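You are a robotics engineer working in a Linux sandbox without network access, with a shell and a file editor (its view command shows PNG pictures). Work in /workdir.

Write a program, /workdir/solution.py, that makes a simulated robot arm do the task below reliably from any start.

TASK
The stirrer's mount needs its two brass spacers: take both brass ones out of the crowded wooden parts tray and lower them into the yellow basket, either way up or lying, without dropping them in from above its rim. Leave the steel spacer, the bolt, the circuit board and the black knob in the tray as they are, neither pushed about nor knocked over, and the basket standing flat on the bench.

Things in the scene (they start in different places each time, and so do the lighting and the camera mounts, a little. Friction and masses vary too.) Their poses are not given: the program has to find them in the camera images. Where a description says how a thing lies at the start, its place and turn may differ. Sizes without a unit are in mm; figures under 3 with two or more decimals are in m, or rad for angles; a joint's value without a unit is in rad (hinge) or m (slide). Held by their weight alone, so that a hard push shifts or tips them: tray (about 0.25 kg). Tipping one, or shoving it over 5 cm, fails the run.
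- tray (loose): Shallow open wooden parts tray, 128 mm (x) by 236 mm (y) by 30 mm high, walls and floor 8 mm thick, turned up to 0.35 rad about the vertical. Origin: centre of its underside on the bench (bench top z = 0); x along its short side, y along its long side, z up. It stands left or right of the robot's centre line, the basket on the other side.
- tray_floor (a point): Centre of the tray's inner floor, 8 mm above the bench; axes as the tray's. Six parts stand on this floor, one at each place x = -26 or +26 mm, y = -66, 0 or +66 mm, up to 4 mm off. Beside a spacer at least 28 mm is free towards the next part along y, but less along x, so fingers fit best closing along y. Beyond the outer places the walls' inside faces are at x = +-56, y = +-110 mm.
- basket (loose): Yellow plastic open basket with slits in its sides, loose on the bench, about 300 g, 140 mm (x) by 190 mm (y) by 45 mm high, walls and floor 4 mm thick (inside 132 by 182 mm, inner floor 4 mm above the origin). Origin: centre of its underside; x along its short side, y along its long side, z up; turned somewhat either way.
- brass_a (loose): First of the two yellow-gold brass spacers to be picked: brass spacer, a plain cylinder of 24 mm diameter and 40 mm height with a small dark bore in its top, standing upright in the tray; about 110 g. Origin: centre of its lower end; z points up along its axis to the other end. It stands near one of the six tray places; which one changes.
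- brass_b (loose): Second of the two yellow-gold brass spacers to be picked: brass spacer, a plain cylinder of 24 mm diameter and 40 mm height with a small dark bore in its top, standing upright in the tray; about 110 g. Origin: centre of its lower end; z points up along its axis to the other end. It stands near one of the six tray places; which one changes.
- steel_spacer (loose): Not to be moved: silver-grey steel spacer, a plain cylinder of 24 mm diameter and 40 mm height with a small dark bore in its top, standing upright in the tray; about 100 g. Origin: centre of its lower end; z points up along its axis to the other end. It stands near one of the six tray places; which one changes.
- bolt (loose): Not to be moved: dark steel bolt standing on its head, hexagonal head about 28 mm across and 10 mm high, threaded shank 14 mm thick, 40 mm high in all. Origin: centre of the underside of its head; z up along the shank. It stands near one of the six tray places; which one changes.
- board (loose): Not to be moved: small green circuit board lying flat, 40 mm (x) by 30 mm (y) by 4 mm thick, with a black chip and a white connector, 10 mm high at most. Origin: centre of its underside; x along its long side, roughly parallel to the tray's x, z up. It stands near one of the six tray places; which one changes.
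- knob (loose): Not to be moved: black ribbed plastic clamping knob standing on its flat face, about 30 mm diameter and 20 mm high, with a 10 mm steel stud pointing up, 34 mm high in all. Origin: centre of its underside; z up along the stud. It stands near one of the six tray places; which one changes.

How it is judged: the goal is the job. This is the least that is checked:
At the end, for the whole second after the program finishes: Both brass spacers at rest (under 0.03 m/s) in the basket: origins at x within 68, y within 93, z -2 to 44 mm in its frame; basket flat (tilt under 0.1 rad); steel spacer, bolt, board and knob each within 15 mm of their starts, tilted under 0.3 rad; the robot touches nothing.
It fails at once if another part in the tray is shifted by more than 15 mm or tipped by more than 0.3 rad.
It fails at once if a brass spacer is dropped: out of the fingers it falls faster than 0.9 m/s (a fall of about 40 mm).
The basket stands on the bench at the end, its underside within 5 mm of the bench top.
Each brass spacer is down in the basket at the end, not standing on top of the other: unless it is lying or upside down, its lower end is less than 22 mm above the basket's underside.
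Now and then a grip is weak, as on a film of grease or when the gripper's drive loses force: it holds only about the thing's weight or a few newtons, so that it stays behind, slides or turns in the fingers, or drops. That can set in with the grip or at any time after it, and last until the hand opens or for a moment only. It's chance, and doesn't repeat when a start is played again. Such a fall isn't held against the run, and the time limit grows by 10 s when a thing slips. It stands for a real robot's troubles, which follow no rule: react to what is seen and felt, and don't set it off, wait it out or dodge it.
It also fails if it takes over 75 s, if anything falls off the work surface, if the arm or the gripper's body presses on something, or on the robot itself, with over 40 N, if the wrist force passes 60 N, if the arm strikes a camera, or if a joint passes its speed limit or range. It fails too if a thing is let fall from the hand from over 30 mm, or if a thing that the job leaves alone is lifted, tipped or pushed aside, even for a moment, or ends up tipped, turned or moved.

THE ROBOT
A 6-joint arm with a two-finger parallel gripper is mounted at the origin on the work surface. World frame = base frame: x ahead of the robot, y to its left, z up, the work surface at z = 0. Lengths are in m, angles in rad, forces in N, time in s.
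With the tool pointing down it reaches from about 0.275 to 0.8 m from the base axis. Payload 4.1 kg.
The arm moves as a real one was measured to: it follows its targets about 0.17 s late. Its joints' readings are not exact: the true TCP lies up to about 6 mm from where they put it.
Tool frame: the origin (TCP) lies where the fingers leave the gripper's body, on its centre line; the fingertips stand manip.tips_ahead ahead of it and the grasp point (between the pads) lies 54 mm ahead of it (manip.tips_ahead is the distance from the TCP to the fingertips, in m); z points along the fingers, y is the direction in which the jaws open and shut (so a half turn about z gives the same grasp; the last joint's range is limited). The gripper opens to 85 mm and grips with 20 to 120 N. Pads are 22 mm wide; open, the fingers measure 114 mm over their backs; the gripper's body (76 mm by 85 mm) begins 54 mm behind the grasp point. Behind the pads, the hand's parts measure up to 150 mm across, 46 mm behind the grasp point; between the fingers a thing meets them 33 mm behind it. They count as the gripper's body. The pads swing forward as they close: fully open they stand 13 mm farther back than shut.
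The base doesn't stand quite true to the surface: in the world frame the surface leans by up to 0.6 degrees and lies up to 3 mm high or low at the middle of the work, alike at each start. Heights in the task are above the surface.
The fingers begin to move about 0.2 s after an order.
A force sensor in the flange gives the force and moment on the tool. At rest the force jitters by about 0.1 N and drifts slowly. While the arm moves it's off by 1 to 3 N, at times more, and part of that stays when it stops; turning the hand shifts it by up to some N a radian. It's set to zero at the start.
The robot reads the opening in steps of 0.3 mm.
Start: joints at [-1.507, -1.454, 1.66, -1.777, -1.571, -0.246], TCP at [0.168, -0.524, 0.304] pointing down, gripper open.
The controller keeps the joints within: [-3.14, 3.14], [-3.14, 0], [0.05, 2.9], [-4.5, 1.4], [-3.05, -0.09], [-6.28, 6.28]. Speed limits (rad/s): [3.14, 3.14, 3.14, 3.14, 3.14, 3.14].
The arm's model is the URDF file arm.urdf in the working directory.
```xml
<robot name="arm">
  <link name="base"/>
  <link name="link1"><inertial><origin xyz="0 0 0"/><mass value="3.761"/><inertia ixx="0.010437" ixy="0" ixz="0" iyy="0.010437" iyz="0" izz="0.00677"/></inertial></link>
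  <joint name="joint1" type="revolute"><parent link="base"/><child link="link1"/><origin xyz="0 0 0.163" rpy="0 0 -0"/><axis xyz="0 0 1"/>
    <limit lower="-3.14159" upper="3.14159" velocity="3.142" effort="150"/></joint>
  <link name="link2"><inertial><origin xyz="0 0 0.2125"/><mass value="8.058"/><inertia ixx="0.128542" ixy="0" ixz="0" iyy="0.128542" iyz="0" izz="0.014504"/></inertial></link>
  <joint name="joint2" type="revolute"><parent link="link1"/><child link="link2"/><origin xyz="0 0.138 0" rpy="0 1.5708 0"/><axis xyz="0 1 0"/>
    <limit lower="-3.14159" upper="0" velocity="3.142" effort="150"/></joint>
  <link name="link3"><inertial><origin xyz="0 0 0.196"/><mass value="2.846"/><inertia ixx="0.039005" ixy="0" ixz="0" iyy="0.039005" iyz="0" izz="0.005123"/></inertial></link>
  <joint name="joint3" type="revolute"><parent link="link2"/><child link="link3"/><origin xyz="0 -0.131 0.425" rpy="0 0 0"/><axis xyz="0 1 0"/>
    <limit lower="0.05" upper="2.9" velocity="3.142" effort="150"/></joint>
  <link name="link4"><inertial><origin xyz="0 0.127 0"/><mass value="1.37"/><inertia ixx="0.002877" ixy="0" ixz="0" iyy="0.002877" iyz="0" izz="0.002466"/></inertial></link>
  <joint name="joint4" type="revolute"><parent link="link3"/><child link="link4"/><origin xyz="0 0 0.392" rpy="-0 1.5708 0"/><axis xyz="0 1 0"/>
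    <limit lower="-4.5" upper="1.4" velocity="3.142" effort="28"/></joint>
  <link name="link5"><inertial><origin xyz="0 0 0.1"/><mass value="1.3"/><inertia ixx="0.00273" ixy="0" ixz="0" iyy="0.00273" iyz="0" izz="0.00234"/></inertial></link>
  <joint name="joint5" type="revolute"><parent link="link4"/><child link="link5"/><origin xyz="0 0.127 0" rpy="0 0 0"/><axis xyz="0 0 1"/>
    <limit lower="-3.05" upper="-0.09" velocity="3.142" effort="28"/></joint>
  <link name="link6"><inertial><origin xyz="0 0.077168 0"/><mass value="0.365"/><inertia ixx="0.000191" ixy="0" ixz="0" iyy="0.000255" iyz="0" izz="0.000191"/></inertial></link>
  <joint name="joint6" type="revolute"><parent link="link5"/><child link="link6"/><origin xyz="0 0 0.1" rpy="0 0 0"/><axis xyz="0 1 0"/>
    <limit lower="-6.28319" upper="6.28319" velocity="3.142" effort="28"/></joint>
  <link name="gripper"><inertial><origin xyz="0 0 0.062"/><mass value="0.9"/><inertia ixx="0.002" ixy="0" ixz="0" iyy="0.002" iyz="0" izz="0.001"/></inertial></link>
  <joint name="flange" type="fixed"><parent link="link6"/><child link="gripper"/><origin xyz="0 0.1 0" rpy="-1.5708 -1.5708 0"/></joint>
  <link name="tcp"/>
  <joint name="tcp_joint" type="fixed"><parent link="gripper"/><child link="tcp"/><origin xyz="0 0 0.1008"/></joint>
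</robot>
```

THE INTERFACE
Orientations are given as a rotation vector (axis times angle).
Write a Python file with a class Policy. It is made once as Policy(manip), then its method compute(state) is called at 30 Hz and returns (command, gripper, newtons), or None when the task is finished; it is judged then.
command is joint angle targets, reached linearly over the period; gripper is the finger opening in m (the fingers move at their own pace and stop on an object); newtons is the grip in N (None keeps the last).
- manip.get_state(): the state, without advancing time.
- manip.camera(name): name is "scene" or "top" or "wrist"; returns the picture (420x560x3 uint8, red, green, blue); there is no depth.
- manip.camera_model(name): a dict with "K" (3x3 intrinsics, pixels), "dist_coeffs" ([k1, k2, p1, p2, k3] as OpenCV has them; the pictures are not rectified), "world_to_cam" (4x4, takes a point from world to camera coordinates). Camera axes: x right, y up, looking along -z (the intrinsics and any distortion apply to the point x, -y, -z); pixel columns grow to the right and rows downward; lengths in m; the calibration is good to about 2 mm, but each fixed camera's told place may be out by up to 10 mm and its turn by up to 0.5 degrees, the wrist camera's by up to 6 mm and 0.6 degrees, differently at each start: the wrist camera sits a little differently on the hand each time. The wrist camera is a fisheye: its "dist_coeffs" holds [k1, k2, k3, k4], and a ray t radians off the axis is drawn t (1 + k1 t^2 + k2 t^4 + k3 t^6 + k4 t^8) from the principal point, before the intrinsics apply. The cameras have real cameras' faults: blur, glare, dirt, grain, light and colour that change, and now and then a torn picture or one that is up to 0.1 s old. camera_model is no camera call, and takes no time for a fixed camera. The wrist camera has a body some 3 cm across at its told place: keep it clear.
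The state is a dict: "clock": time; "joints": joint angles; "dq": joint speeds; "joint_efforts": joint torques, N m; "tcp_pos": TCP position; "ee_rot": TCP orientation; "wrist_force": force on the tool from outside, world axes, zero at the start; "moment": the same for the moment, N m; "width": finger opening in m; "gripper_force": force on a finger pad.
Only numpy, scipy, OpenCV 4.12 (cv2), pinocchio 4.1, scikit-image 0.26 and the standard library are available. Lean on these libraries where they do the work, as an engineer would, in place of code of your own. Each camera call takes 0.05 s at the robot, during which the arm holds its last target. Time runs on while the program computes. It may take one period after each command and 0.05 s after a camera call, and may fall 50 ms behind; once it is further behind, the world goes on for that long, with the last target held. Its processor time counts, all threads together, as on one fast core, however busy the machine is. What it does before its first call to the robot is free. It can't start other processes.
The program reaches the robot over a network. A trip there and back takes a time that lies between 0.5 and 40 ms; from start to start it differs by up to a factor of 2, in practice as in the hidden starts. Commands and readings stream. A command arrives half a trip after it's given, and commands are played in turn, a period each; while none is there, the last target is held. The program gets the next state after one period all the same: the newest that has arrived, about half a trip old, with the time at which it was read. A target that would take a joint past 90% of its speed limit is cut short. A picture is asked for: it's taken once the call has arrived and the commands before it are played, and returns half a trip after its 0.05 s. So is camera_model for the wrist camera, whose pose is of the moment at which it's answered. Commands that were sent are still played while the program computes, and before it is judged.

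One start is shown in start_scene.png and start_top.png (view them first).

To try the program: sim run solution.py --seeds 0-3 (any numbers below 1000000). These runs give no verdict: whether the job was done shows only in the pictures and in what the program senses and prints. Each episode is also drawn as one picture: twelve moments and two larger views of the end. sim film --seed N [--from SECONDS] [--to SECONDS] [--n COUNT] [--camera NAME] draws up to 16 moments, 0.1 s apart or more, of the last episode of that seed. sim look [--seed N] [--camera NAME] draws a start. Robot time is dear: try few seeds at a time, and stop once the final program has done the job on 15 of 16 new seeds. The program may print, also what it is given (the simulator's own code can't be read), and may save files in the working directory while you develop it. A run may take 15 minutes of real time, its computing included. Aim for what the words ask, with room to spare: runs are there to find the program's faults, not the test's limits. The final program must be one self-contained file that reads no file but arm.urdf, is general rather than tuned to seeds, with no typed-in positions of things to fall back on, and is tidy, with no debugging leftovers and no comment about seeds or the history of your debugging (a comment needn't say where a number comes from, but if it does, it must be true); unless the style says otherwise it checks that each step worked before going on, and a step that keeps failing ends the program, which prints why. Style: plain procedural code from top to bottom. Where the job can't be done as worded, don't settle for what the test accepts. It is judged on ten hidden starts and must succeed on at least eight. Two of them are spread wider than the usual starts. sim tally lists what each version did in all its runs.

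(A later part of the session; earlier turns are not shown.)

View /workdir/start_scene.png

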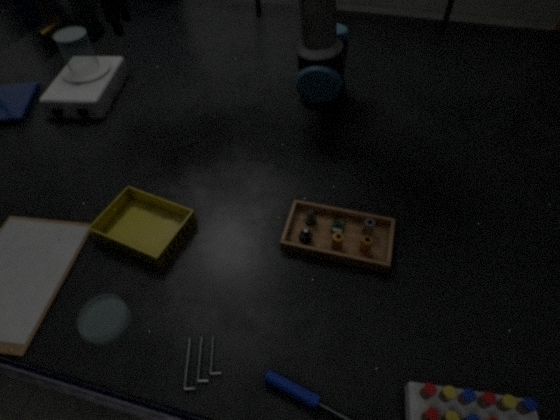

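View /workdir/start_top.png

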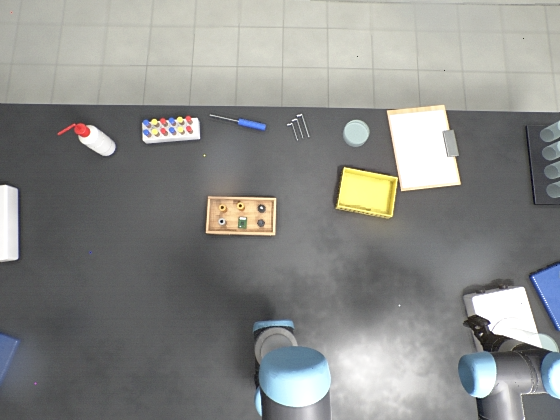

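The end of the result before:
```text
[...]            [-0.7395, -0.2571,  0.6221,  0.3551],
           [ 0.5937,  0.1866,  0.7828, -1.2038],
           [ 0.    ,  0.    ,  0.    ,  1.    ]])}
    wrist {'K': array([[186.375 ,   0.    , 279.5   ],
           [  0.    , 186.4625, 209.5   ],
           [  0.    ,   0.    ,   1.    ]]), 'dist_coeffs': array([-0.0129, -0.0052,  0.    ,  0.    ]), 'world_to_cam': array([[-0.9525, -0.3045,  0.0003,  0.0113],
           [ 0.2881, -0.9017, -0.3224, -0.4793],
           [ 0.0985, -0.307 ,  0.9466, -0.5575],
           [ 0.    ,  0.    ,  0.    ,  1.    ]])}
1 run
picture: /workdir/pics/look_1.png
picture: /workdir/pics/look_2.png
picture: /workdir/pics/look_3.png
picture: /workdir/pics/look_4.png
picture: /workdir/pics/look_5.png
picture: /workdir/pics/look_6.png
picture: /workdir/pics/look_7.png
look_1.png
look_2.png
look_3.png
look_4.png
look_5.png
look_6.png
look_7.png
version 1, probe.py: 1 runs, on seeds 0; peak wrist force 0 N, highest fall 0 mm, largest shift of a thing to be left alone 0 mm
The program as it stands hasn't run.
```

```bash
cd /workdir; python -c "
import cv2,numpy as np
I=[cv2.imread(f'pics/look_{i}.png') for i in range(1,8)]
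print([i.shape for i in I])
cv2.imwrite('m.png',np.vstack([np.hstack(I[0:3]),np.hstack(I[3:6])]))"
```

View /workdir/m.png

View /workdir/pics/look_7.png

```text
[(420, 560, 3), (420, 560, 3), (420, 560, 3), (420, 560, 3), (420, 560, 3), (420, 560, 3), (420, 560, 3)]
```

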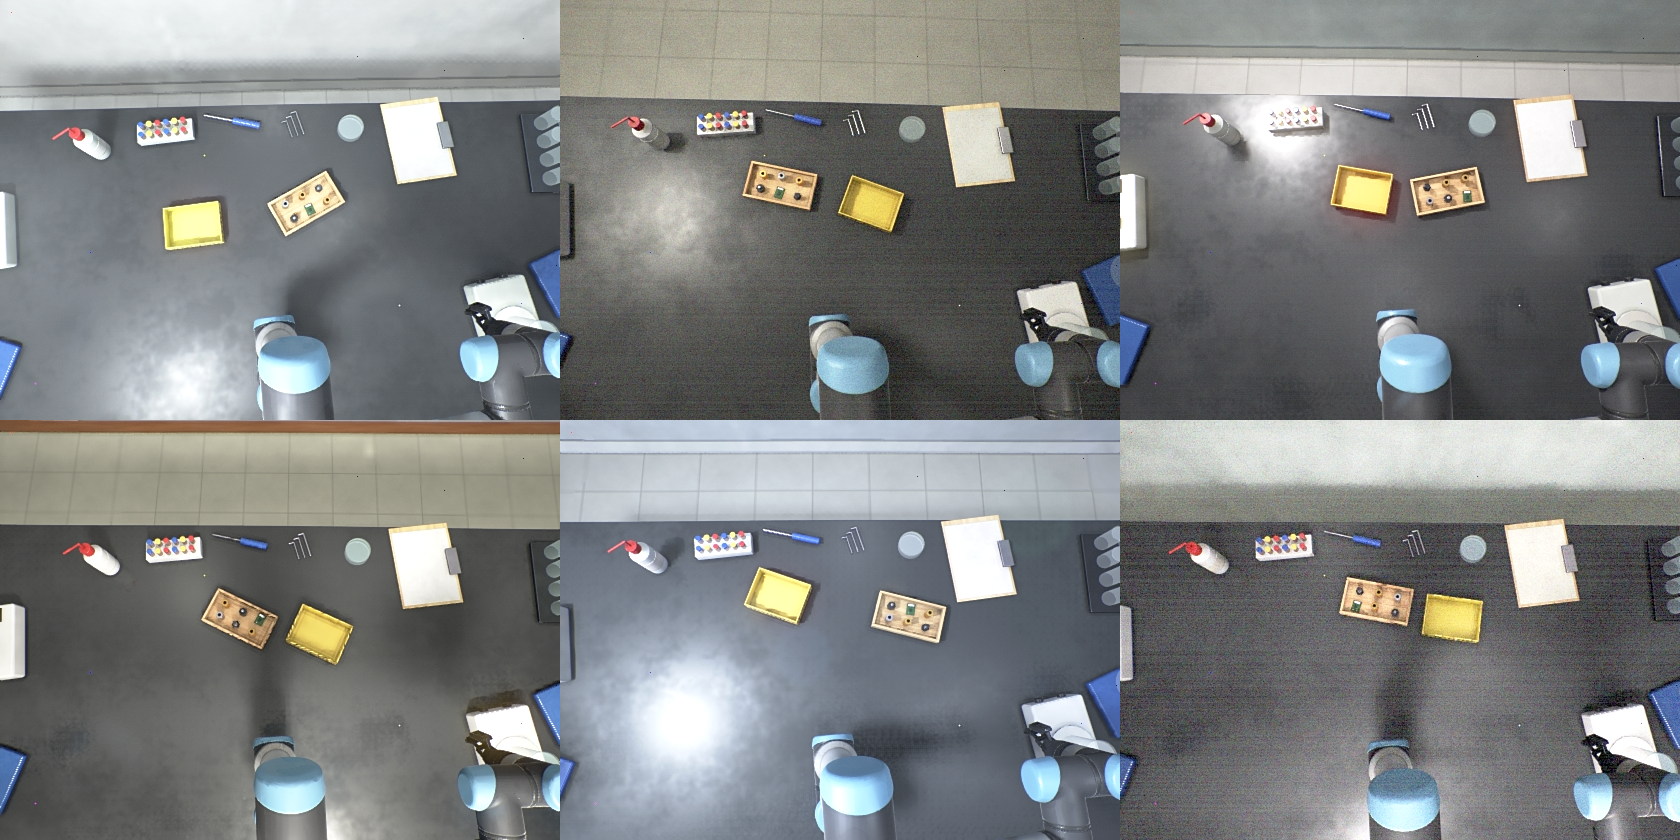

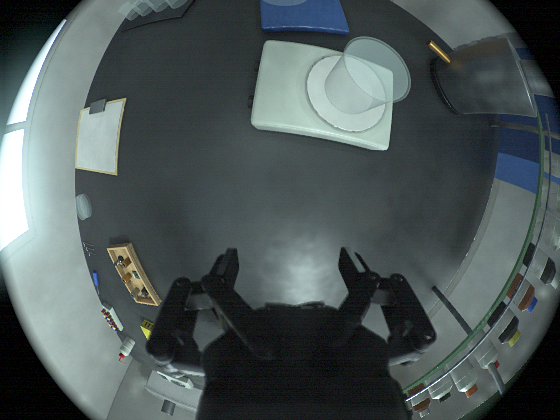

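```bash
cd /workdir; mkdir -p top d; for i in 1 2 3 4 5 6; do cp pics/look_$i.png top/$i.png; done; cp start_top.png top/0.png
for s in $(seq 7 29); do p=$(sim look --seed $s --camera top | awk '{print $2}'); cp $p top/$s.png; done
python -c "
import cv2,numpy as np
I=[cv2.imread(f'top/{i}.png')[90:290,110:470] for i in range(30)]
cv2.imwrite('m.png',np.vstack([np.hstack(I[k:k+5]) for k in range(0,30,5)]))"
```

View /workdir/m.png

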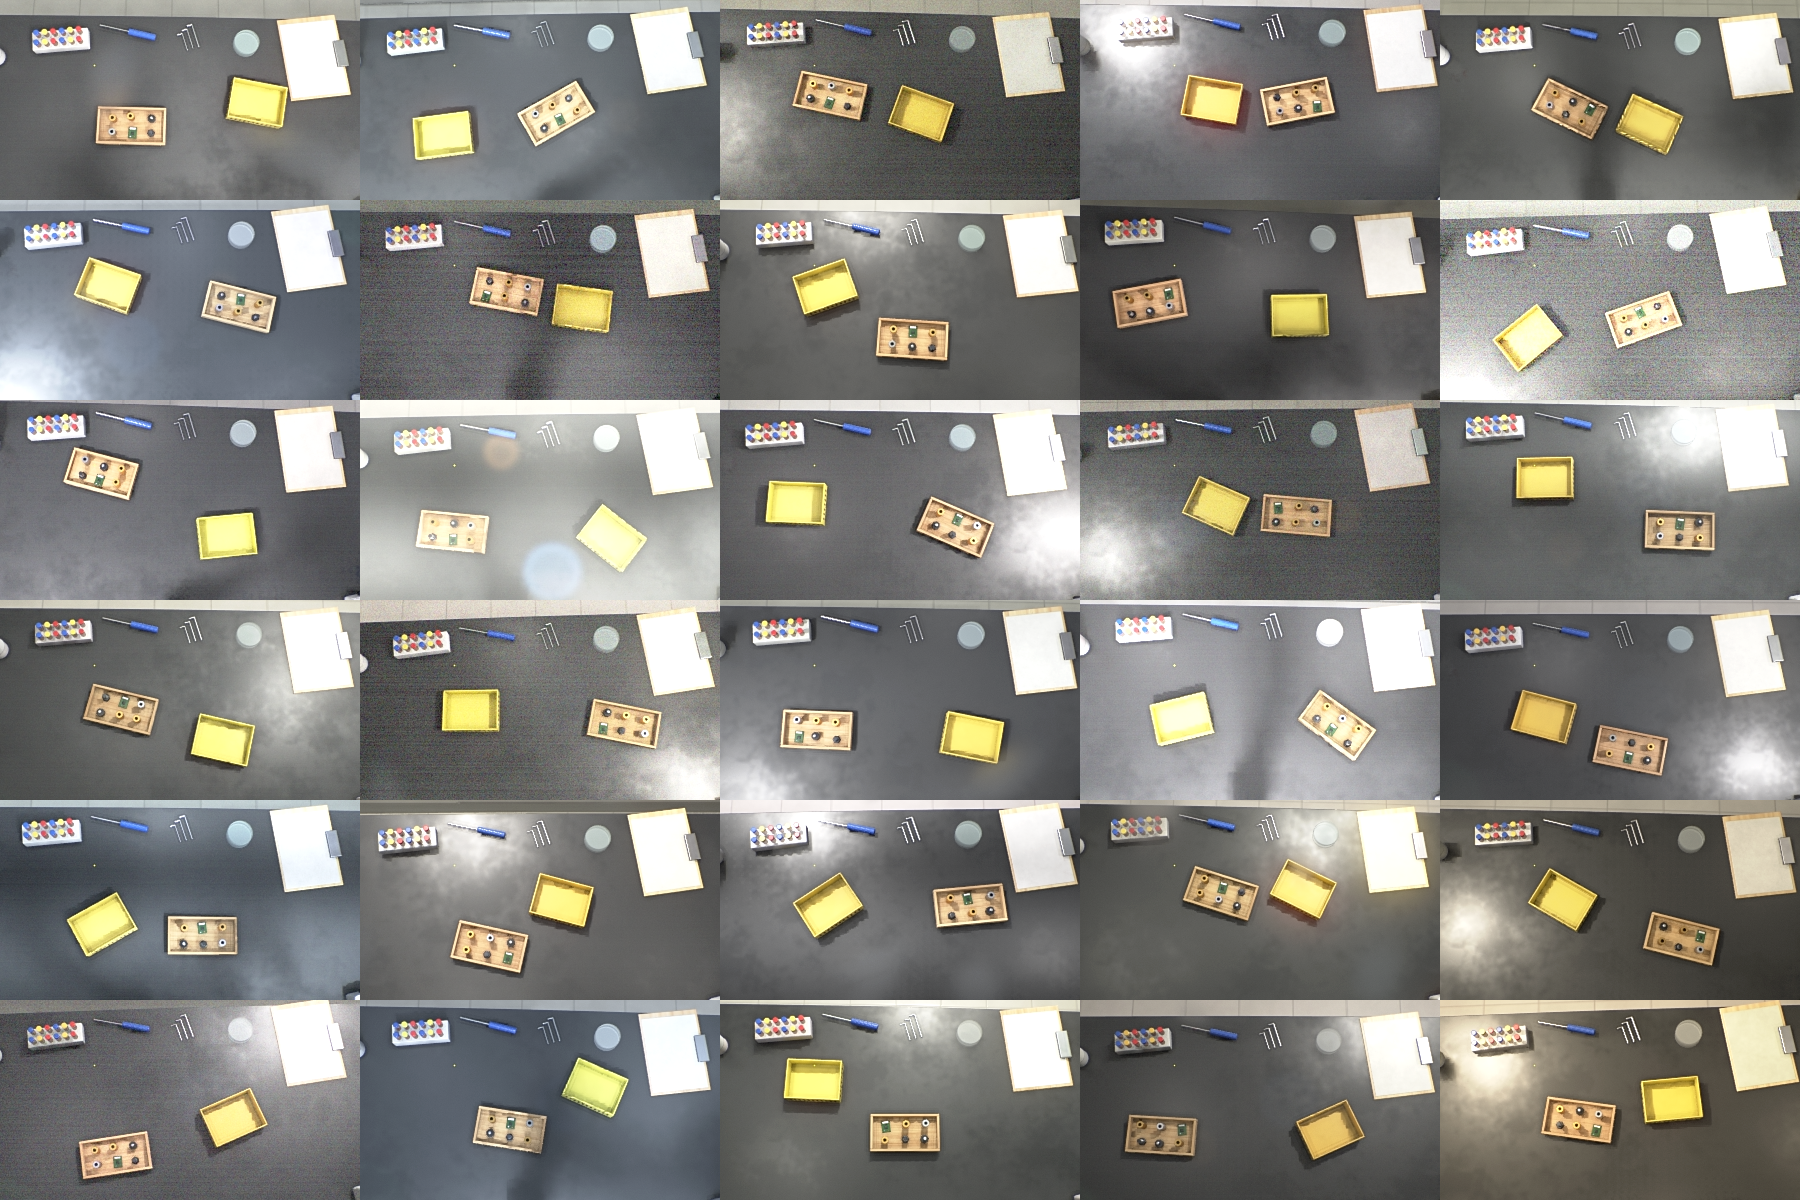

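```bash
cd /workdir; cat > lib.py <<'E'
import numpy as np, cv2
import pinocchio as pin
from scipy.spatial.transform import Rotation
cv2.setNumThreads(1)
TRAY=(0.128,0.236,0.030); BASKET=(0.140,0.190,0.045)
def rot2(a): return np.array([[np.cos(a),-np.sin(a)],[np.sin(a),np.cos(a)]])
def project(view, pts):
    T=view['world_to_cam']; K=view['K']; d=np.asarray(view['dist_coeffs'])
    c=(pts@T[:3,:3].T+T[:3,3])*[1,-1,-1]
    x,y,z=c[...,0],c[...,1],c[...,2]
    if len(d)==4:
        r=np.hypot(x,y)+1e-12; t=np.arctan2(r,z); t2=t*t
        s=t*(1+t2*(d[0]+t2*(d[1]+t2*(d[2]+t2*d[3]))))/r
        u,v=x*s,y*s
    else:
        x,y=x/z,y/z; r2=x*x+y*y; s=1+r2*(d[0]+r2*(d[1]+r2*d[4]))
        u=x*s+2*d[2]*x*y+d[3]*(r2+2*x*x); v=y*s+d[2]*(r2+2*y*y)+2*d[3]*x*y
    return np.stack([K[0,0]*u+K[0,2],K[1,1]*v+K[1,2]],-1)
def plan(view,centre,yaw,half,z,step):
    gx=np.arange(-round(half[0]/step),round(half[0]/step)+1)*step
    gy=np.arange(-round(half[1]/step),round(half[1]/step)+1)*step
    xy=np.stack(np.meshgrid(gx,gy,indexing='ij'),-1)@rot2(yaw).T+centre
    uv=project(view,np.dstack([xy,np.full(xy.shape[:2],z)])).astype(np.float32)
    return cv2.remap(view['image'].astype(np.float32),uv,None,cv2.INTER_LINEAR,borderMode=cv2.BORDER_REPLICATE),xy
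def find_box(view,size,centre,half,yaws,step):
    best=(-1e9,)
    a,b=round(size[0]/2/step),round(size[1]/2/step)
    for yaw in yaws:
        im,xy=plan(view,centre,yaw,(half[0]+size[0]/2+0.01,half[1]+size[1]/2+0.01),size[2],step)
        f=cv2.GaussianBlur(im@np.float32([1,0.5,-1]),(0,0),1)
        gx=cv2.Sobel(f,-1,0,1,scale=1/8); gy=cv2.Sobel(f,-1,1,0,scale=1/8)
        def soft(g,o): return (g/(np.hypot(g,o)+6))
        ex=cv2.blur(soft(gx,gy),(2*b+1,1)); ey=cv2.blur(soft(gy,gx),(1,2*a+1))
        sides=np.stack([ex[:-2*a,b:-b],-ex[2*a:,b:-b],ey[a:-a,:-2*b],-ey[a:-a,2*b:]])
        s=(sides.mean(0)+sides.min(0))/2
        i=np.unravel_index(s.argmax(),s.shape)
        if s[i]>best[0]: best=(s[i],xy[a:-a,b:-b][i],yaw)
    return best
E
cat > t1.py <<'E'
from lib import *
import time
v=dict(K=np.array([[343.6,0,283.9],[0,343.05,212.03],[0,0,1]]),dist_coeffs=np.array([-0.054,0.0604,-0.0001,0.0004,-0.0197]),world_to_cam=np.array([[-0.0101,-0.9999,-0.0049,-0.0244],[0.9867,-0.0108,0.1622,-0.5313],[-0.1622,-0.0032,0.9867,-1.0951],[0,0,0,1]]))
O=[]
for i in range(30):
    im=cv2.imread(f'top/{i}.png'); v['image']=im[...,::-1].copy(); t=time.time();s=''
    for size,col in((TRAY,(0,0,255)),(BASKET,(255,0,0))):
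        sc,c,y=find_box(v,size,np.array([.52,0]),(.28,.45),np.arange(-.9,.91,.06),.004)
        P=np.array([[1,1],[1,-1],[-1,-1],[-1,1]])*np.array(size[:2])/2@rot2(y).T+c
        cv2.polylines(im,[project(v,np.c_[P,[size[2]]*4]).round().astype(np.int32)],True,col)
        s+=f' {sc:.2f} {c.round(3)} {y:.2f} |'
    print(i,s,round(time.time()-t,2)); O.append(im[90:290,110:470])
cv2.imwrite('m.png',np.vstack([np.hstack(O[k:k+5]) for k in range(0,30,5)]))
E
python t1.py
```

View /workdir/m.png

```text
0  0.81 [0.523 0.116] -0.06 | 0.84 [ 0.594 -0.306] -0.18 | 0.41
1  0.82 [ 0.565 -0.103] 0.48 | 0.85 [0.491 0.274] 0.12 | 0.38
2  0.79 [0.633 0.191] -0.24 | 0.85 [ 0.56  -0.122] -0.36 | 0.38
3  0.83 [ 0.605 -0.176] 0.18 | 0.84 [0.614 0.113] -0.18 | 0.38
4  0.82 [0.583 0.121] -0.48 | 0.83 [ 0.525 -0.147] -0.42 | 0.42
5  0.82 [ 0.586 -0.251] -0.24 | 0.85 [0.662 0.195] -0.36 | 0.4
6  0.83 [0.641 0.063] -0.18 | 0.86 [ 0.579 -0.19 ] -0.18 | 0.4
7  0.83 [ 0.479 -0.09 ] -0.06 | 0.85 [0.656 0.205] 0.36 | 0.37
8  0.62 [0.603 0.324] 0.18 | 0.85 [ 0.556 -0.18 ] -0.00 | 0.39
9  0.76 [ 0.543 -0.127] 0.30 | 0.80 [0.484 0.255] 0.66 | 0.4
10  0.79 [0.71  0.222] -0.30 | 0.85 [ 0.484 -0.203] 0.06 | 0.4
11  0.71 [0.505 0.244] -0.12 | 0.75 [ 0.476 -0.285] -0.66 | 0.39
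12  0.80 [ 0.516 -0.235] -0.42 | 0.82 [0.604 0.296] -0.00 | 0.4
13  0.80 [ 0.556 -0.17 ] -0.12 | 0.85 [0.591 0.1  ] -0.42 | 0.38
14  0.80 [ 0.505 -0.252] -0.06 | 0.86 [0.692 0.204] -0.00 | 0.4
15  0.83 [0.581 0.15 ] -0.24 | 0.84 [ 0.47  -0.189] -0.24 | 0.37
16  0.79 [ 0.528 -0.336] -0.24 | 0.86 [0.576 0.18 ] -0.00 | 0.36
17  0.81 [0.51  0.233] -0.06 | 0.86 [ 0.479 -0.286] -0.24 | 0.38
18  0.78 [ 0.521 -0.305] -0.66 | 0.80 [0.546 0.212] 0.24 | 0.36
19  0.81 [ 0.44  -0.083] -0.18 | 0.84 [0.553 0.202] -0.24 | 0.4
20  0.82 [ 0.488 -0.124] -0.00 | 0.86 [0.527 0.211] 0.48 | 0.35
21  0.78 [0.455 0.123] -0.24 | 0.84 [ 0.61  -0.121] -0.24 | 0.39
22  0.69 [ 0.593 -0.288] 0.06 | 0.85 [0.596 0.193] 0.60 | 0.38
23  0.81 [0.637 0.081] -0.30 | 0.79 [ 0.644 -0.195] -0.48 | 0.39
24  0.83 [ 0.479 -0.253] -0.24 | 0.86 [0.615 0.143] -0.54 | 0.37
25  0.83 [0.427 0.166] 0.12 | 0.83 [ 0.546 -0.225] 0.42 | 0.38
26  0.81 [0.509 0.051] -0.18 | 0.84 [ 0.647 -0.236] -0.42 | 0.37
27  0.83 [ 0.5   -0.064] -0.00 | 0.86 [0.683 0.243] -0.06 | 0.35
28  0.79 [0.493 0.282] -0.06 | 0.82 [ 0.506 -0.282] 0.42 | 0.34
29  0.79 [0.545 0.093] -0.18 | 0.86 [ 0.61  -0.223] 0.06 | 0.35
```

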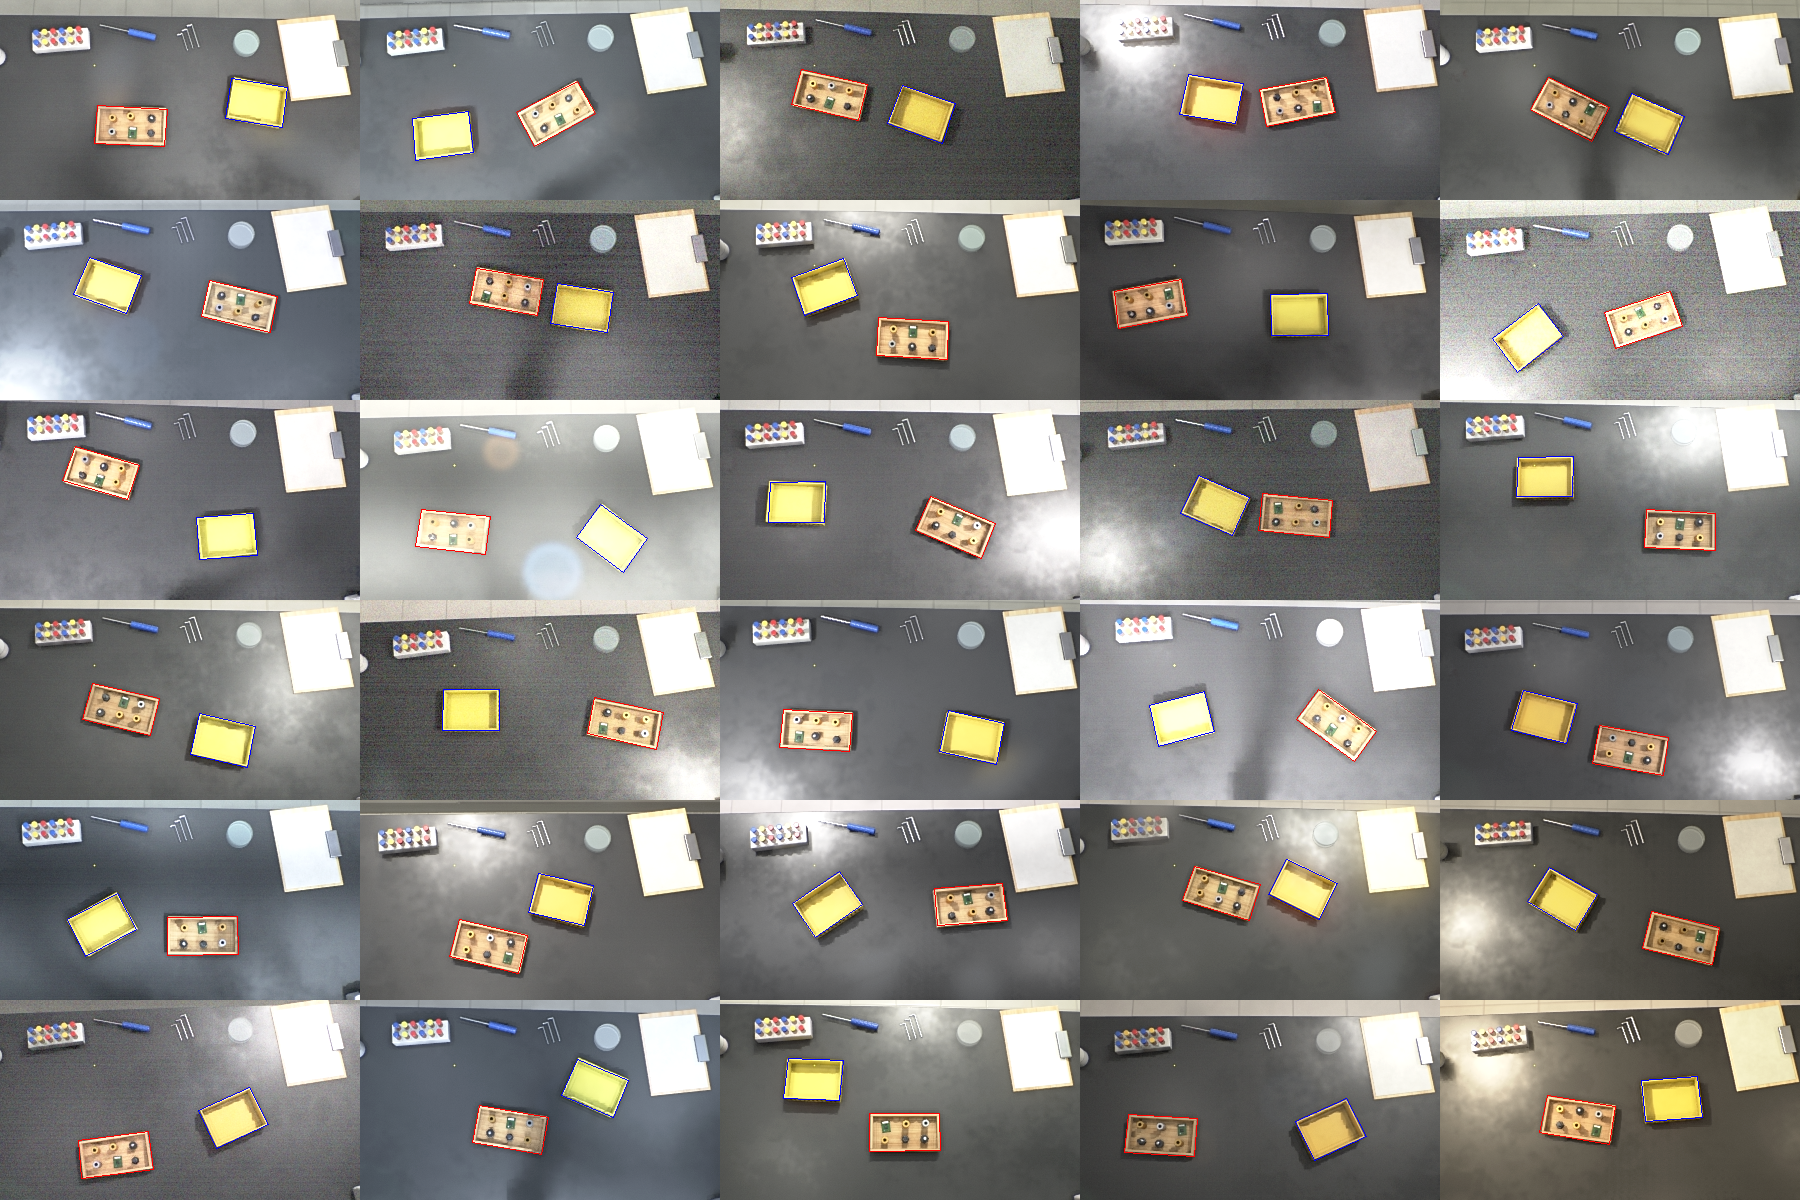

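```bash
cd /workdir; cat > mot.py <<'E'
DT=1/30
class Rob: pass
MODEL=pin.buildModelFromUrdf('arm.urdf'); DATA=MODEL.createData(); TCP=MODEL.getFrameId('tcp')
def fk(q):
    pin.framesForwardKinematics(MODEL,DATA,np.asarray(q)); return DATA.oMf[TCP].homogeneous.copy()
def down(yaw): return Rotation.from_euler('xz',[np.pi,yaw]).as_matrix()
def ik(p,R,q):
    q=q.copy()
    for _ in range(20):
        T=fk(q); e=np.r_[p-T[:3,3],pin.log3(R@T[:3,:3].T)]
        if np.abs(e).max()<1e-6: break
        q+=np.linalg.solve(pin.computeFrameJacobian(MODEL,DATA,q,TCP,pin.LOCAL_WORLD_ALIGNED),e)
    return q
def move(r,p,yaw,T):
    p0,y0=r.p,r.yaw; n=int(T/DT)
    for i in range(1,n+1):
        s=i/n; s=s**3*(10-15*s+6*s*s)
        r.p=p0+(p-p0)*s; r.yaw=y0+(yaw-y0)*s; r.q=ik(r.p,down(r.yaw),r.q); yield
def wait(r,T):
    for _ in range(int(T/DT)): yield
E
cat lib.py mot.py > collect.py; cat >> collect.py <<'E'
import pickle,time
def job(r):
    m=r.m; D=[]
    def snap(name,tag):
        v=dict(m.camera_model(name)); v['frames']=[m.camera(name) for _ in range(3)]; v['image']=np.median(v['frames'],0).astype(np.uint8); v['state']=m.get_state(); v['tag']=tag; v['cmd']=r.p; D.append(v); return v
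    v=snap('top','top')
    _,tc,ty=find_box(v,TRAY,np.array([.52,0]),(.28,.45),np.arange(-.9,.91,.06),.004)
    _,bc,by=find_box(v,BASKET,np.array([.52,0]),(.28,.45),np.arange(-.9,.91,.06),.004)
    yield from move(r,np.r_[tc,0.25],ty,3)
    for dy,off,z in [(0,.04,.22),(0,.04,.16),(np.pi/2,.04,.16),(np.pi,.04,.16),(np.pi,.04,.22),(0,0,.15)]:
        if dy==0 and off==0: r.w=0.04
        yield from move(r,np.r_[tc-rot2(ty+dy)@[off,0],z],ty+dy,1.2+abs(ty+dy-r.yaw)*.6)
        yield from wait(r,.6)
        v=snap('wrist',(dy,off,z)); print(r.s['clock'],r.s['tcp_pos']-r.p,r.s['wrist_force'],r.s['width'])
    r.w=.085
    yield from move(r,np.r_[bc-rot2(by)@[.04,0],.18],by,2); yield from wait(r,.6); snap('wrist','basket')
    pickle.dump((D,tc,ty,bc,by),open('d/c_%d_%d.pkl'%(tc[0]*1000,tc[1]*1000),'wb'))
class Policy:
    def __init__(s,m):
        r=s.r=Rob(); r.m=m; st=m.get_state(); r.q=np.array(st['joints']); T=fk(r.q); r.p=T[:3,3]; r.yaw=np.arctan2(T[1,0],T[0,0]); r.w=.085; print(r.p-st['tcp_pos'])
        s.g=job(r)
    def compute(s,st):
        s.r.s=st
        try: next(s.g)
        except StopIteration: return None
        return s.r.q,s.r.w,40
E
sim run collect.py --seeds 9-11; ls d
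```

```text
seed 9: ran (22.98 s, 0.28 s of it while the program computed)
  peaks (forces smoothed over 0.04 s; joint_speed as a share of its limit): {'wrist_N': 0.68, 'joint_speed': 0.59}
  printed:
    [-3.66639461e-07  1.06698917e-07 -2.32662093e-06]
    5.2417 [2.35906750e-06 1.72772719e-06 2.47376867e-06] [-1.15902361  2.6298772   0.04828418] 0.085064
    7.2 [1.00429525e-06 2.48696154e-06 5.78760257e-06] [-1.55921881  2.38076113 -0.00507928] 0.085064
    10.0917 [-1.14771311e-07 -7.66721983e-07  7.66195361e-07] [-4.59273768  1.00908797 -0.19093759] 0.085064
    12.9833 [-5.01931106e-07  3.52979976e-06  1.36037178e-06] [-3.0957912  -2.03392461 -0.08423724] 0.085064
    14.9417 [1.04393785e-06 5.48539224e-06 1.95364046e-06] [-2.62634722 -2.05252429 -0.46350724] 0.085064
    18.7667 [3.99687773e-06 6.17294741e-07 6.52381977e-06] [-1.54664856  2.60864666 -0.0883691 ] 0.040131
seed 10: ran (23.0 s, 0.3 s of it while the program computed)
  peaks (forces smoothed over 0.04 s; joint_speed as a share of its limit): {'wrist_N': 0.9, 'joint_speed': 0.61}
  printed:
    [-3.66636965e-07  1.06701273e-07 -2.32663953e-06]
    5.2583 [ 6.74397653e-07 -3.44291571e-07  4.44531222e-06] [ 0.28489549 -1.47222741 -0.26487605] 0.085064
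    7.2167 [ 1.99371521e-06 -2.57097531e-06  3.15608851e-07] [ 0.28907837 -1.52486789 -0.09231605] 0.085064
    10.1083 [-1.98873992e-06  3.90255762e-06  1.60792906e-06] [ 2.13718468 -1.24747474 -0.20000666] 0.085064
    13.0 [ 1.77107981e-06 -3.22693697e-06  4.65107426e-06] [2.21911322 0.59822644 0.07876942] 0.085064
    14.9583 [-1.27041220e-06  5.29228438e-06 -3.55874987e-07] [ 2.44918294  0.89841163 -0.34853538] 0.085064
    18.7833 [ 3.65009495e-06 -2.32189622e-06  5.18865333e-06] [ 0.25020566 -1.41858265  0.09062229] 0.040131
seed 11: ran (22.93 s, 0.23 s of it while the program computed)
  peaks (forces smoothed over 0.04 s; joint_speed as a share of its limit): {'wrist_N': 0.92, 'joint_speed': 0.61}
  printed:
    [-3.66637262e-07  1.06664444e-07 -2.32665771e-06]
    5.1833 [3.76052916e-06 1.60990097e-06 8.96442691e-06] [2.08366465 0.72525975 0.27667303] 0.085064
    7.1417 [-2.80296412e-06 -3.89915645e-07  5.10428579e-06] [1.50157756 0.61333873 0.31545277] 0.085064
    10.0333 [-7.10757866e-07 -3.18285821e-06  2.19295411e-08] [0.55092563 3.01425828 0.3224406 ] 0.085064
    12.925 [ 4.32666579e-06 -2.36002669e-06  5.96264840e-06] [-1.19162099  2.0882652  -0.0145024 ] 0.085064
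    14.8917 [ 1.16225145e-06 -3.13590104e-06 -2.81193261e-06] [-1.07357736  2.04874117  0.1114823 ] 0.085064
    18.7167 [5.21750364e-06 1.66037338e-07 5.42542448e-06] [1.9053003  0.36960571 0.24580354] 0.040131
seed 9 drawn, picture: /workdir/pics/film_4_9.png
seed 10 drawn, picture: /workdir/pics/film_4_10.png
seed 11 drawn, picture: /workdir/pics/film_4_11.png
3 run
c_492_273.pkl
c_549_-120.pkl
c_675_229.pkl
```

```bash
cd /workdir; cat > t2.py <<'E'
from lib import *
exec(open('mot.py').read())
import pickle,glob
np.set_printoptions(precision=4,suppress=True)
R=[];P=[]
for f in sorted(glob.glob('d/c_*')):
    D,tc,ty,bc,by=pickle.load(open(f,'rb'))
    R.append(np.hstack([D[i]['image'] for i in (2,4,6)]))
    P.append(np.hstack([plan(v,tc,ty,(.09,.14),.048,.0007)[0].astype(np.uint8) for v in D[2:5]+D[6:7]]))
    for v in D[1:3]: print(np.linalg.inv(v['world_to_cam']@fk(v['state']['joints'])))
cv2.imwrite('m.png',np.vstack(R)[...,::-1]);cv2.imwrite('m2.png',np.vstack(P)[...,::-1])
E
python t2.py
```

View /workdir/m.png

View /workdir/m2.png

```text
[[-0.0004  0.9466  0.3224  0.0835]
 [ 1.      0.0005 -0.0002 -0.0112]
 [-0.0003  0.3224 -0.9466 -0.0693]
 [ 0.      0.      0.      1.    ]]
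[[-0.0004  0.9466  0.3224  0.0835]
 [ 1.      0.0005 -0.0002 -0.0112]
 [-0.0003  0.3224 -0.9466 -0.0693]
 [ 0.      0.      0.      1.    ]]
[[-0.0004  0.9466  0.3224  0.0835]
 [ 1.      0.0005 -0.0002 -0.0112]
 [-0.0003  0.3224 -0.9466 -0.0693]
 [ 0.      0.      0.      1.    ]]
[[-0.0004  0.9466  0.3224  0.0835]
 [ 1.      0.0005 -0.0002 -0.0112]
 [-0.0003  0.3224 -0.9466 -0.0693]
 [ 0.      0.      0.      1.    ]]
[[-0.0004  0.9466  0.3224  0.0835]
 [ 1.      0.0005 -0.0002 -0.0112]
 [-0.0003  0.3224 -0.9466 -0.0693]
 [ 0.      0.      0.      1.    ]]
[[-0.0004  0.9466  0.3224  0.0835]
 [ 1.      0.0005 -0.0002 -0.0112]
 [-0.0003  0.3224 -0.9466 -0.0693]
 [ 0.      0.      0.      1.    ]]
```

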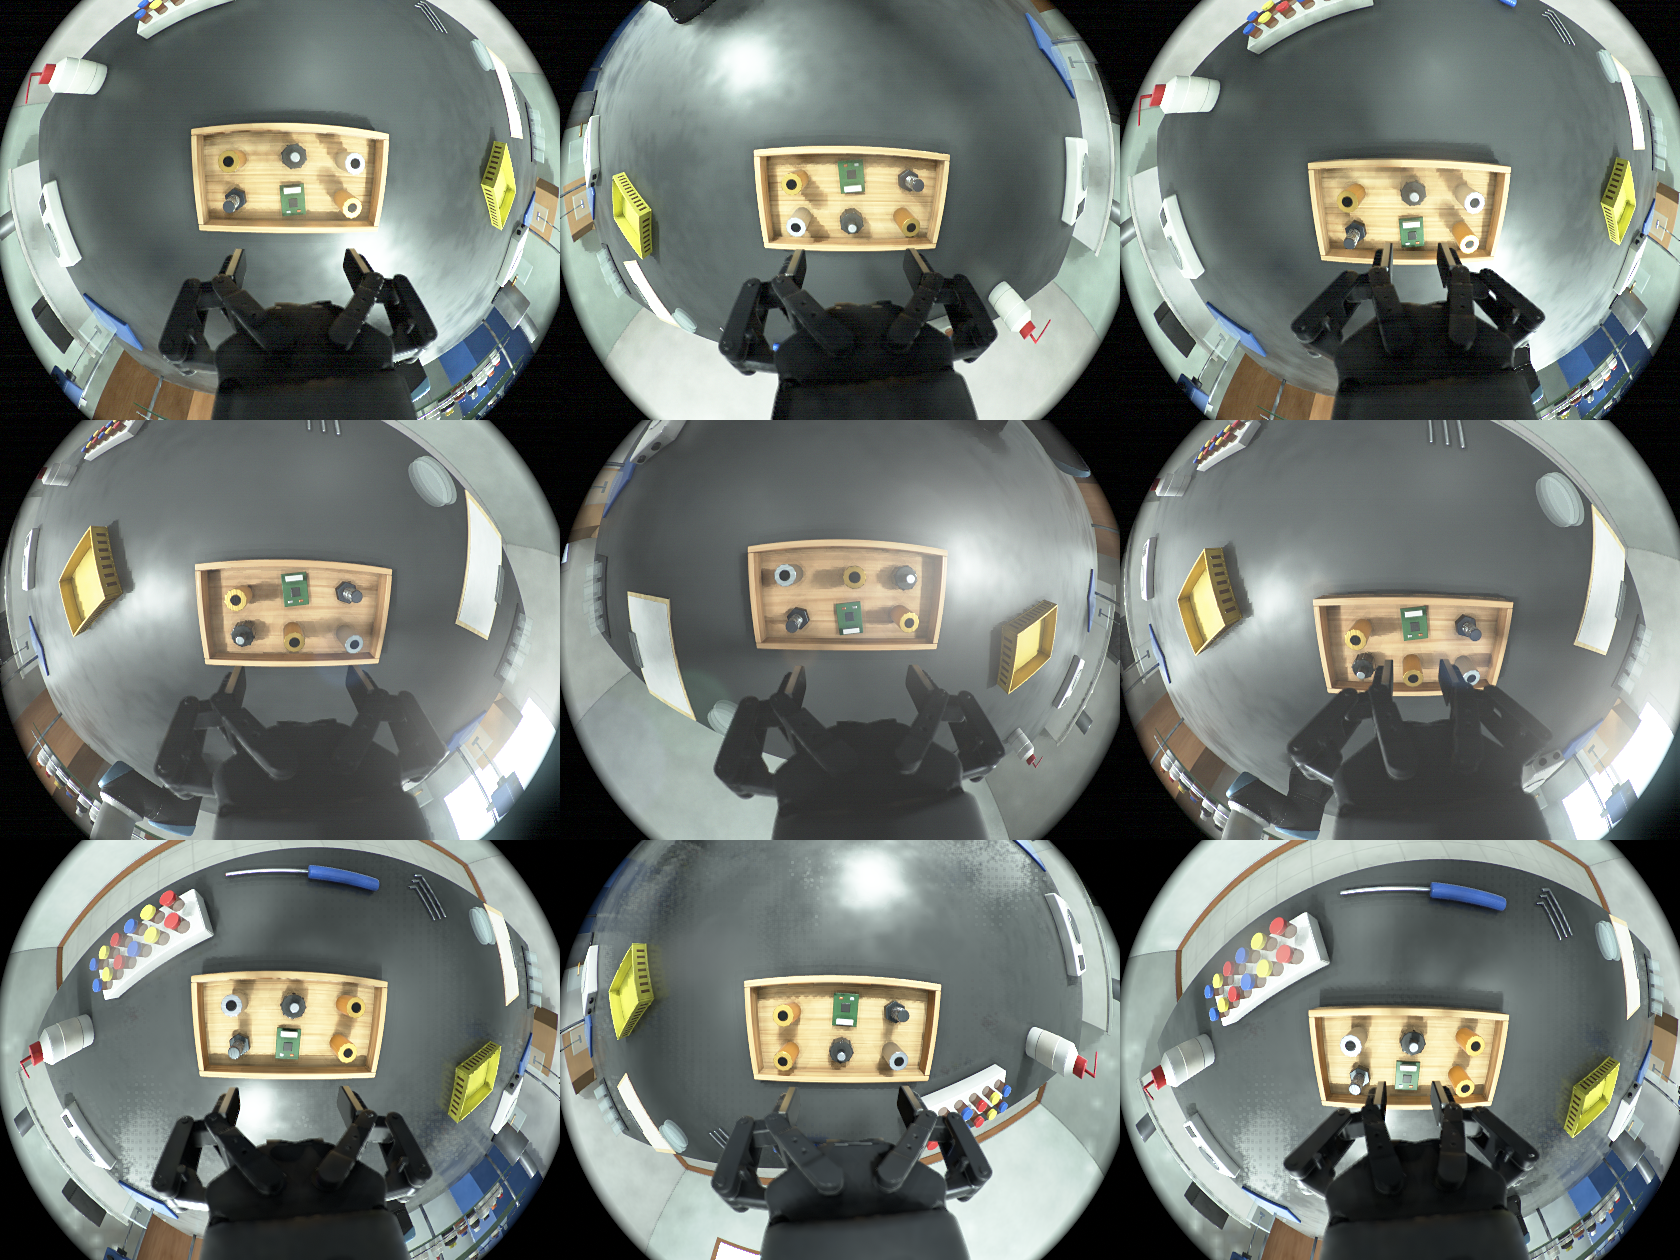

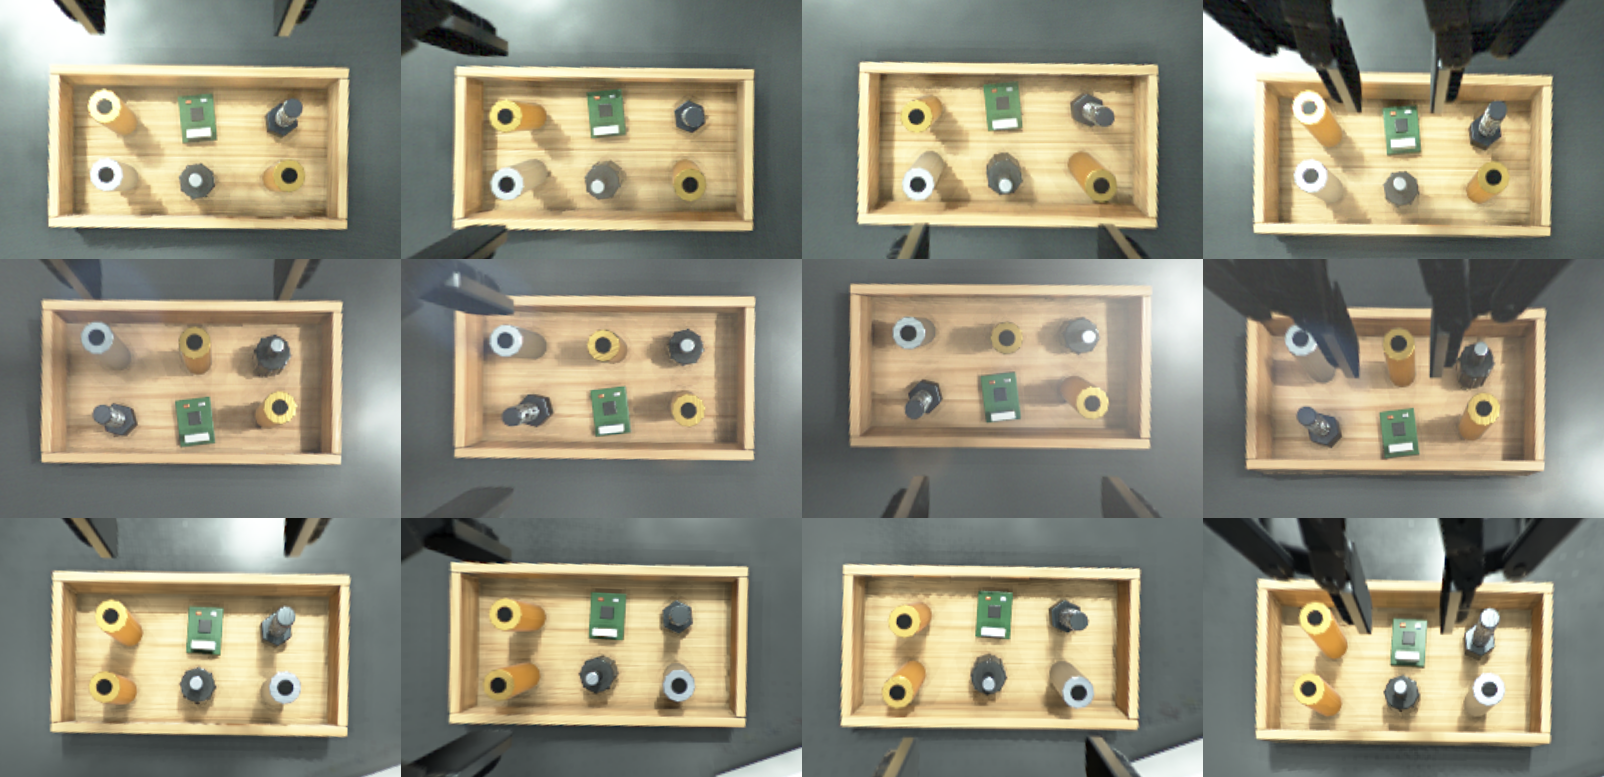

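```bash
cd /workdir; cat > t3.py <<'E'
from lib import *
exec(open('mot.py').read())
import pickle,glob
from scipy.optimize import least_squares
np.set_printoptions(precision=4,suppress=True,linewidth=150)
STEP=.0005
g=np.arange(-24,25)*STEP; GX,GY=np.meshgrid(g,g,indexing='ij'); RR=np.hypot(GX,GY); AN=np.arctan2(GY,GX)
def k(m): return (m/m.sum()).astype(np.float32)
def bore(v,c,z,half):
    im,xy=plan(v,c,0,(half+.012,half+.012),z,STEP)
    red=im[...,0].copy()
    f=lambda m: cv2.matchTemplate(red,k(m),cv2.TM_CCORR)
    ring=(RR>.0075)&(RR<.0105)
    core=f(RR<.005); sect=np.array([f(ring&(np.cos(AN-a)>.85)) for a in np.arange(6)*np.pi/3])
    s=(sect.min(0)-core)/(sect.mean(0)+10)
    i=np.unravel_index(s.argmax(),s.shape)
    patch=im[i[0]:i[0]+49,i[1]:i[1]+49]; col=np.median(patch[ring],0)
    w=np.clip((col[0]+core[i])/2-patch[...,0],0,max(1,(col[0]-core[i])/4))*(RR<.009)+1e-9
    p=xy[i[0]+24,i[1]+24]+[(w*GX).sum()/w.sum(),(w*GY).sum()/w.sum()]
    return s[i],p,col
for f in sorted(glob.glob('d/c_*')):
    D,tc,ty,bc,by=pickle.load(open(f,'rb'))
    V=D[1:6]; S=[];P=[];C=[]
    for v in V:
        sc,c,y=find_box(v,TRAY,tc,(.03,.03),ty+np.arange(-.08,.081,.02),.002); print(round(sc,2),c,round(y,3))
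        r=[bore(v,c+rot2(y)@[x,yy],.048,.012) for x in(-.026,.026) for yy in(-.066,0,.066)]
        S.append([a[0] for a in r]);P.append([a[1] for a in r]);C.append([(a[2][0]-a[2][2])/(a[2][0]+a[2][2]) for a in r])
    S,P,C=map(np.array,(S,P,C)); print(np.c_[S,C].round(2))
    idx=np.argsort(-np.median(S,0))[:3]
    obs=[project(v,np.c_[P[i,idx],[.048]*3]) for i,v in enumerate(V)]
    def res(x):
        E=np.eye(4);E[:3,:3]=Rotation.from_rotvec(x[3:6]).as_matrix();E[:3,3]=x[:3]
        pts=np.c_[x[7:].reshape(3,2),[.048+x[6]]*3]
        return np.r_[np.ravel([project({**v,'world_to_cam':E@v['world_to_cam']},pts)-o for v,o in zip(V,obs)])/.3,x[:3]/.003,x[3:6]/.006,x[6]/.004]
    o=least_squares(res,np.r_[np.zeros(7),P[:,idx].mean(0).ravel()],x_scale=.001,loss='soft_l1')
    print(o.x,'rms px',np.std(o.fun[:-7])*.3); print(np.sqrt(np.diag(np.linalg.inv(o.jac.T@o.jac))))
    print(find_box(D[-1],BASKET,bc,(.03,.03),by+np.arange(-.08,.081,.02),.002),bc,by)
E
python t3.py
```

```text
0.74 [0.502  0.2681] -0.12
0.72 [0.5021 0.2699] -0.14
0.77 [0.5081 0.269 ] -0.14
0.77 [0.5092 0.277 ] -0.14
0.82 [0.5092 0.277 ] -0.14
[[ 0.47  0.08  0.2   0.59  0.24  0.74  0.13  0.23  0.12 -0.    0.21  0.33]
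 [ 0.48  0.06  0.23  0.63  0.23  0.74  0.06  0.01  0.2  -0.    0.2   0.34]
 [ 0.7   0.09  0.18  0.72  0.1   0.72  0.29  0.09  0.18 -0.02  0.18  0.34]
 [ 0.73  0.05  0.26  0.73  0.12  0.61  0.3   0.17  0.18 -0.02  0.2   0.33]
 [ 0.73  0.05  0.21  0.73  0.15  0.47  0.3   0.02  0.18 -0.02  0.2   0.3 ]]
[ 0.0018 -0.0034 -0.0034 -0.0026 -0.0092 -0.0016 -0.0033  0.5208  0.2048  0.5372  0.3357  0.4721  0.2098] rms px 0.1212087350155629
[0.0009 0.0015 0.004  0.0034 0.0044 0.0063 0.0042 0.0006 0.0008 0.0007 0.0008 0.0005 0.0008]
(np.float32(0.45747852), array([ 0.4673, -0.2732]), np.float64(-0.6800000000000003)) [ 0.4652 -0.2663] -0.6600000000000003
0.79 [ 0.5418 -0.1314] 0.3
0.76 [ 0.5418 -0.1314] 0.3
0.7 [ 0.5419 -0.125 ] 0.28
0.7 [ 0.538  -0.1261] 0.28
0.76 [ 0.5361 -0.1266] 0.28
[[ 0.57  0.62  0.11  0.14  0.06  0.63 -0.04  0.3   0.16  0.09 -0.03  0.28]
 [ 0.54  0.56  0.06  0.13  0.06  0.63 -0.06  0.29  0.19  0.11 -0.02  0.26]
 [ 0.57  0.62  0.21  0.4   0.07  0.62 -0.04  0.29  0.14  0.19 -0.03  0.29]
 [ 0.59  0.43  0.01  0.23  0.03  0.44 -0.04  0.22  0.    0.17 -0.06  0.21]
 [ 0.59  0.51  0.1   0.15  0.04  0.49 -0.04  0.26  0.01  0.17 -0.04  0.21]]
[ 0.0036  0.0003 -0.0011  0.0038 -0.0015 -0.0001 -0.0022  0.5427 -0.0597  0.5336 -0.1996  0.5162 -0.1317] rms px 0.1587907110073506
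[0.0008 0.0012 0.0028 0.0037 0.0036 0.0058 0.0032 0.0004 0.0008 0.0005 0.001  0.0005 0.0003]
(np.float32(0.84306335), array([0.4892, 0.2647]), np.float64(0.6599999999999985)) [0.4947 0.274 ] 0.6599999999999985
0.76 [0.6745 0.2278] -0.26
0.64 [0.6745 0.2278] -0.26
0.63 [0.6735 0.2239] -0.26
0.71 [0.6769 0.221 ] -0.26
0.76 [0.6769 0.221 ] -0.26
[[ 0.71  0.09  0.04  0.73  0.28  0.7   0.22  0.29  0.04  0.23  0.21 -0.04]
 [ 0.73  0.06  0.07  0.76  0.3   0.67  0.24 -0.03  0.28  0.32  0.19 -0.04]
 [ 0.76  0.07  0.22  0.73  0.21  0.71  0.31  0.22  0.09  0.33  0.13 -0.06]
 [ 0.76  0.06  0.16  0.77  0.17  0.7   0.29 -0.05  0.16  0.32  0.16 -0.06]
 [ 0.76  0.05  0.06  0.77  0.2   0.71  0.28 -0.05  0.18  0.31  0.23 -0.06]]
[-0.0022 -0.0023 -0.0035 -0.0011  0.0031  0.0005 -0.0039  0.6875  0.1515  0.6388  0.1684  0.7191  0.2789] rms px 0.11478756890614265
[0.0008 0.0015 0.0042 0.0033 0.0038 0.0058 0.0044 0.0005 0.0009 0.0006 0.0008 0.0006 0.0006]
(np.float32(0.38021922), array([ 0.4628, -0.2104]), np.float64(0.13999999999999913)) [ 0.4645 -0.2081] 0.11999999999999911
```

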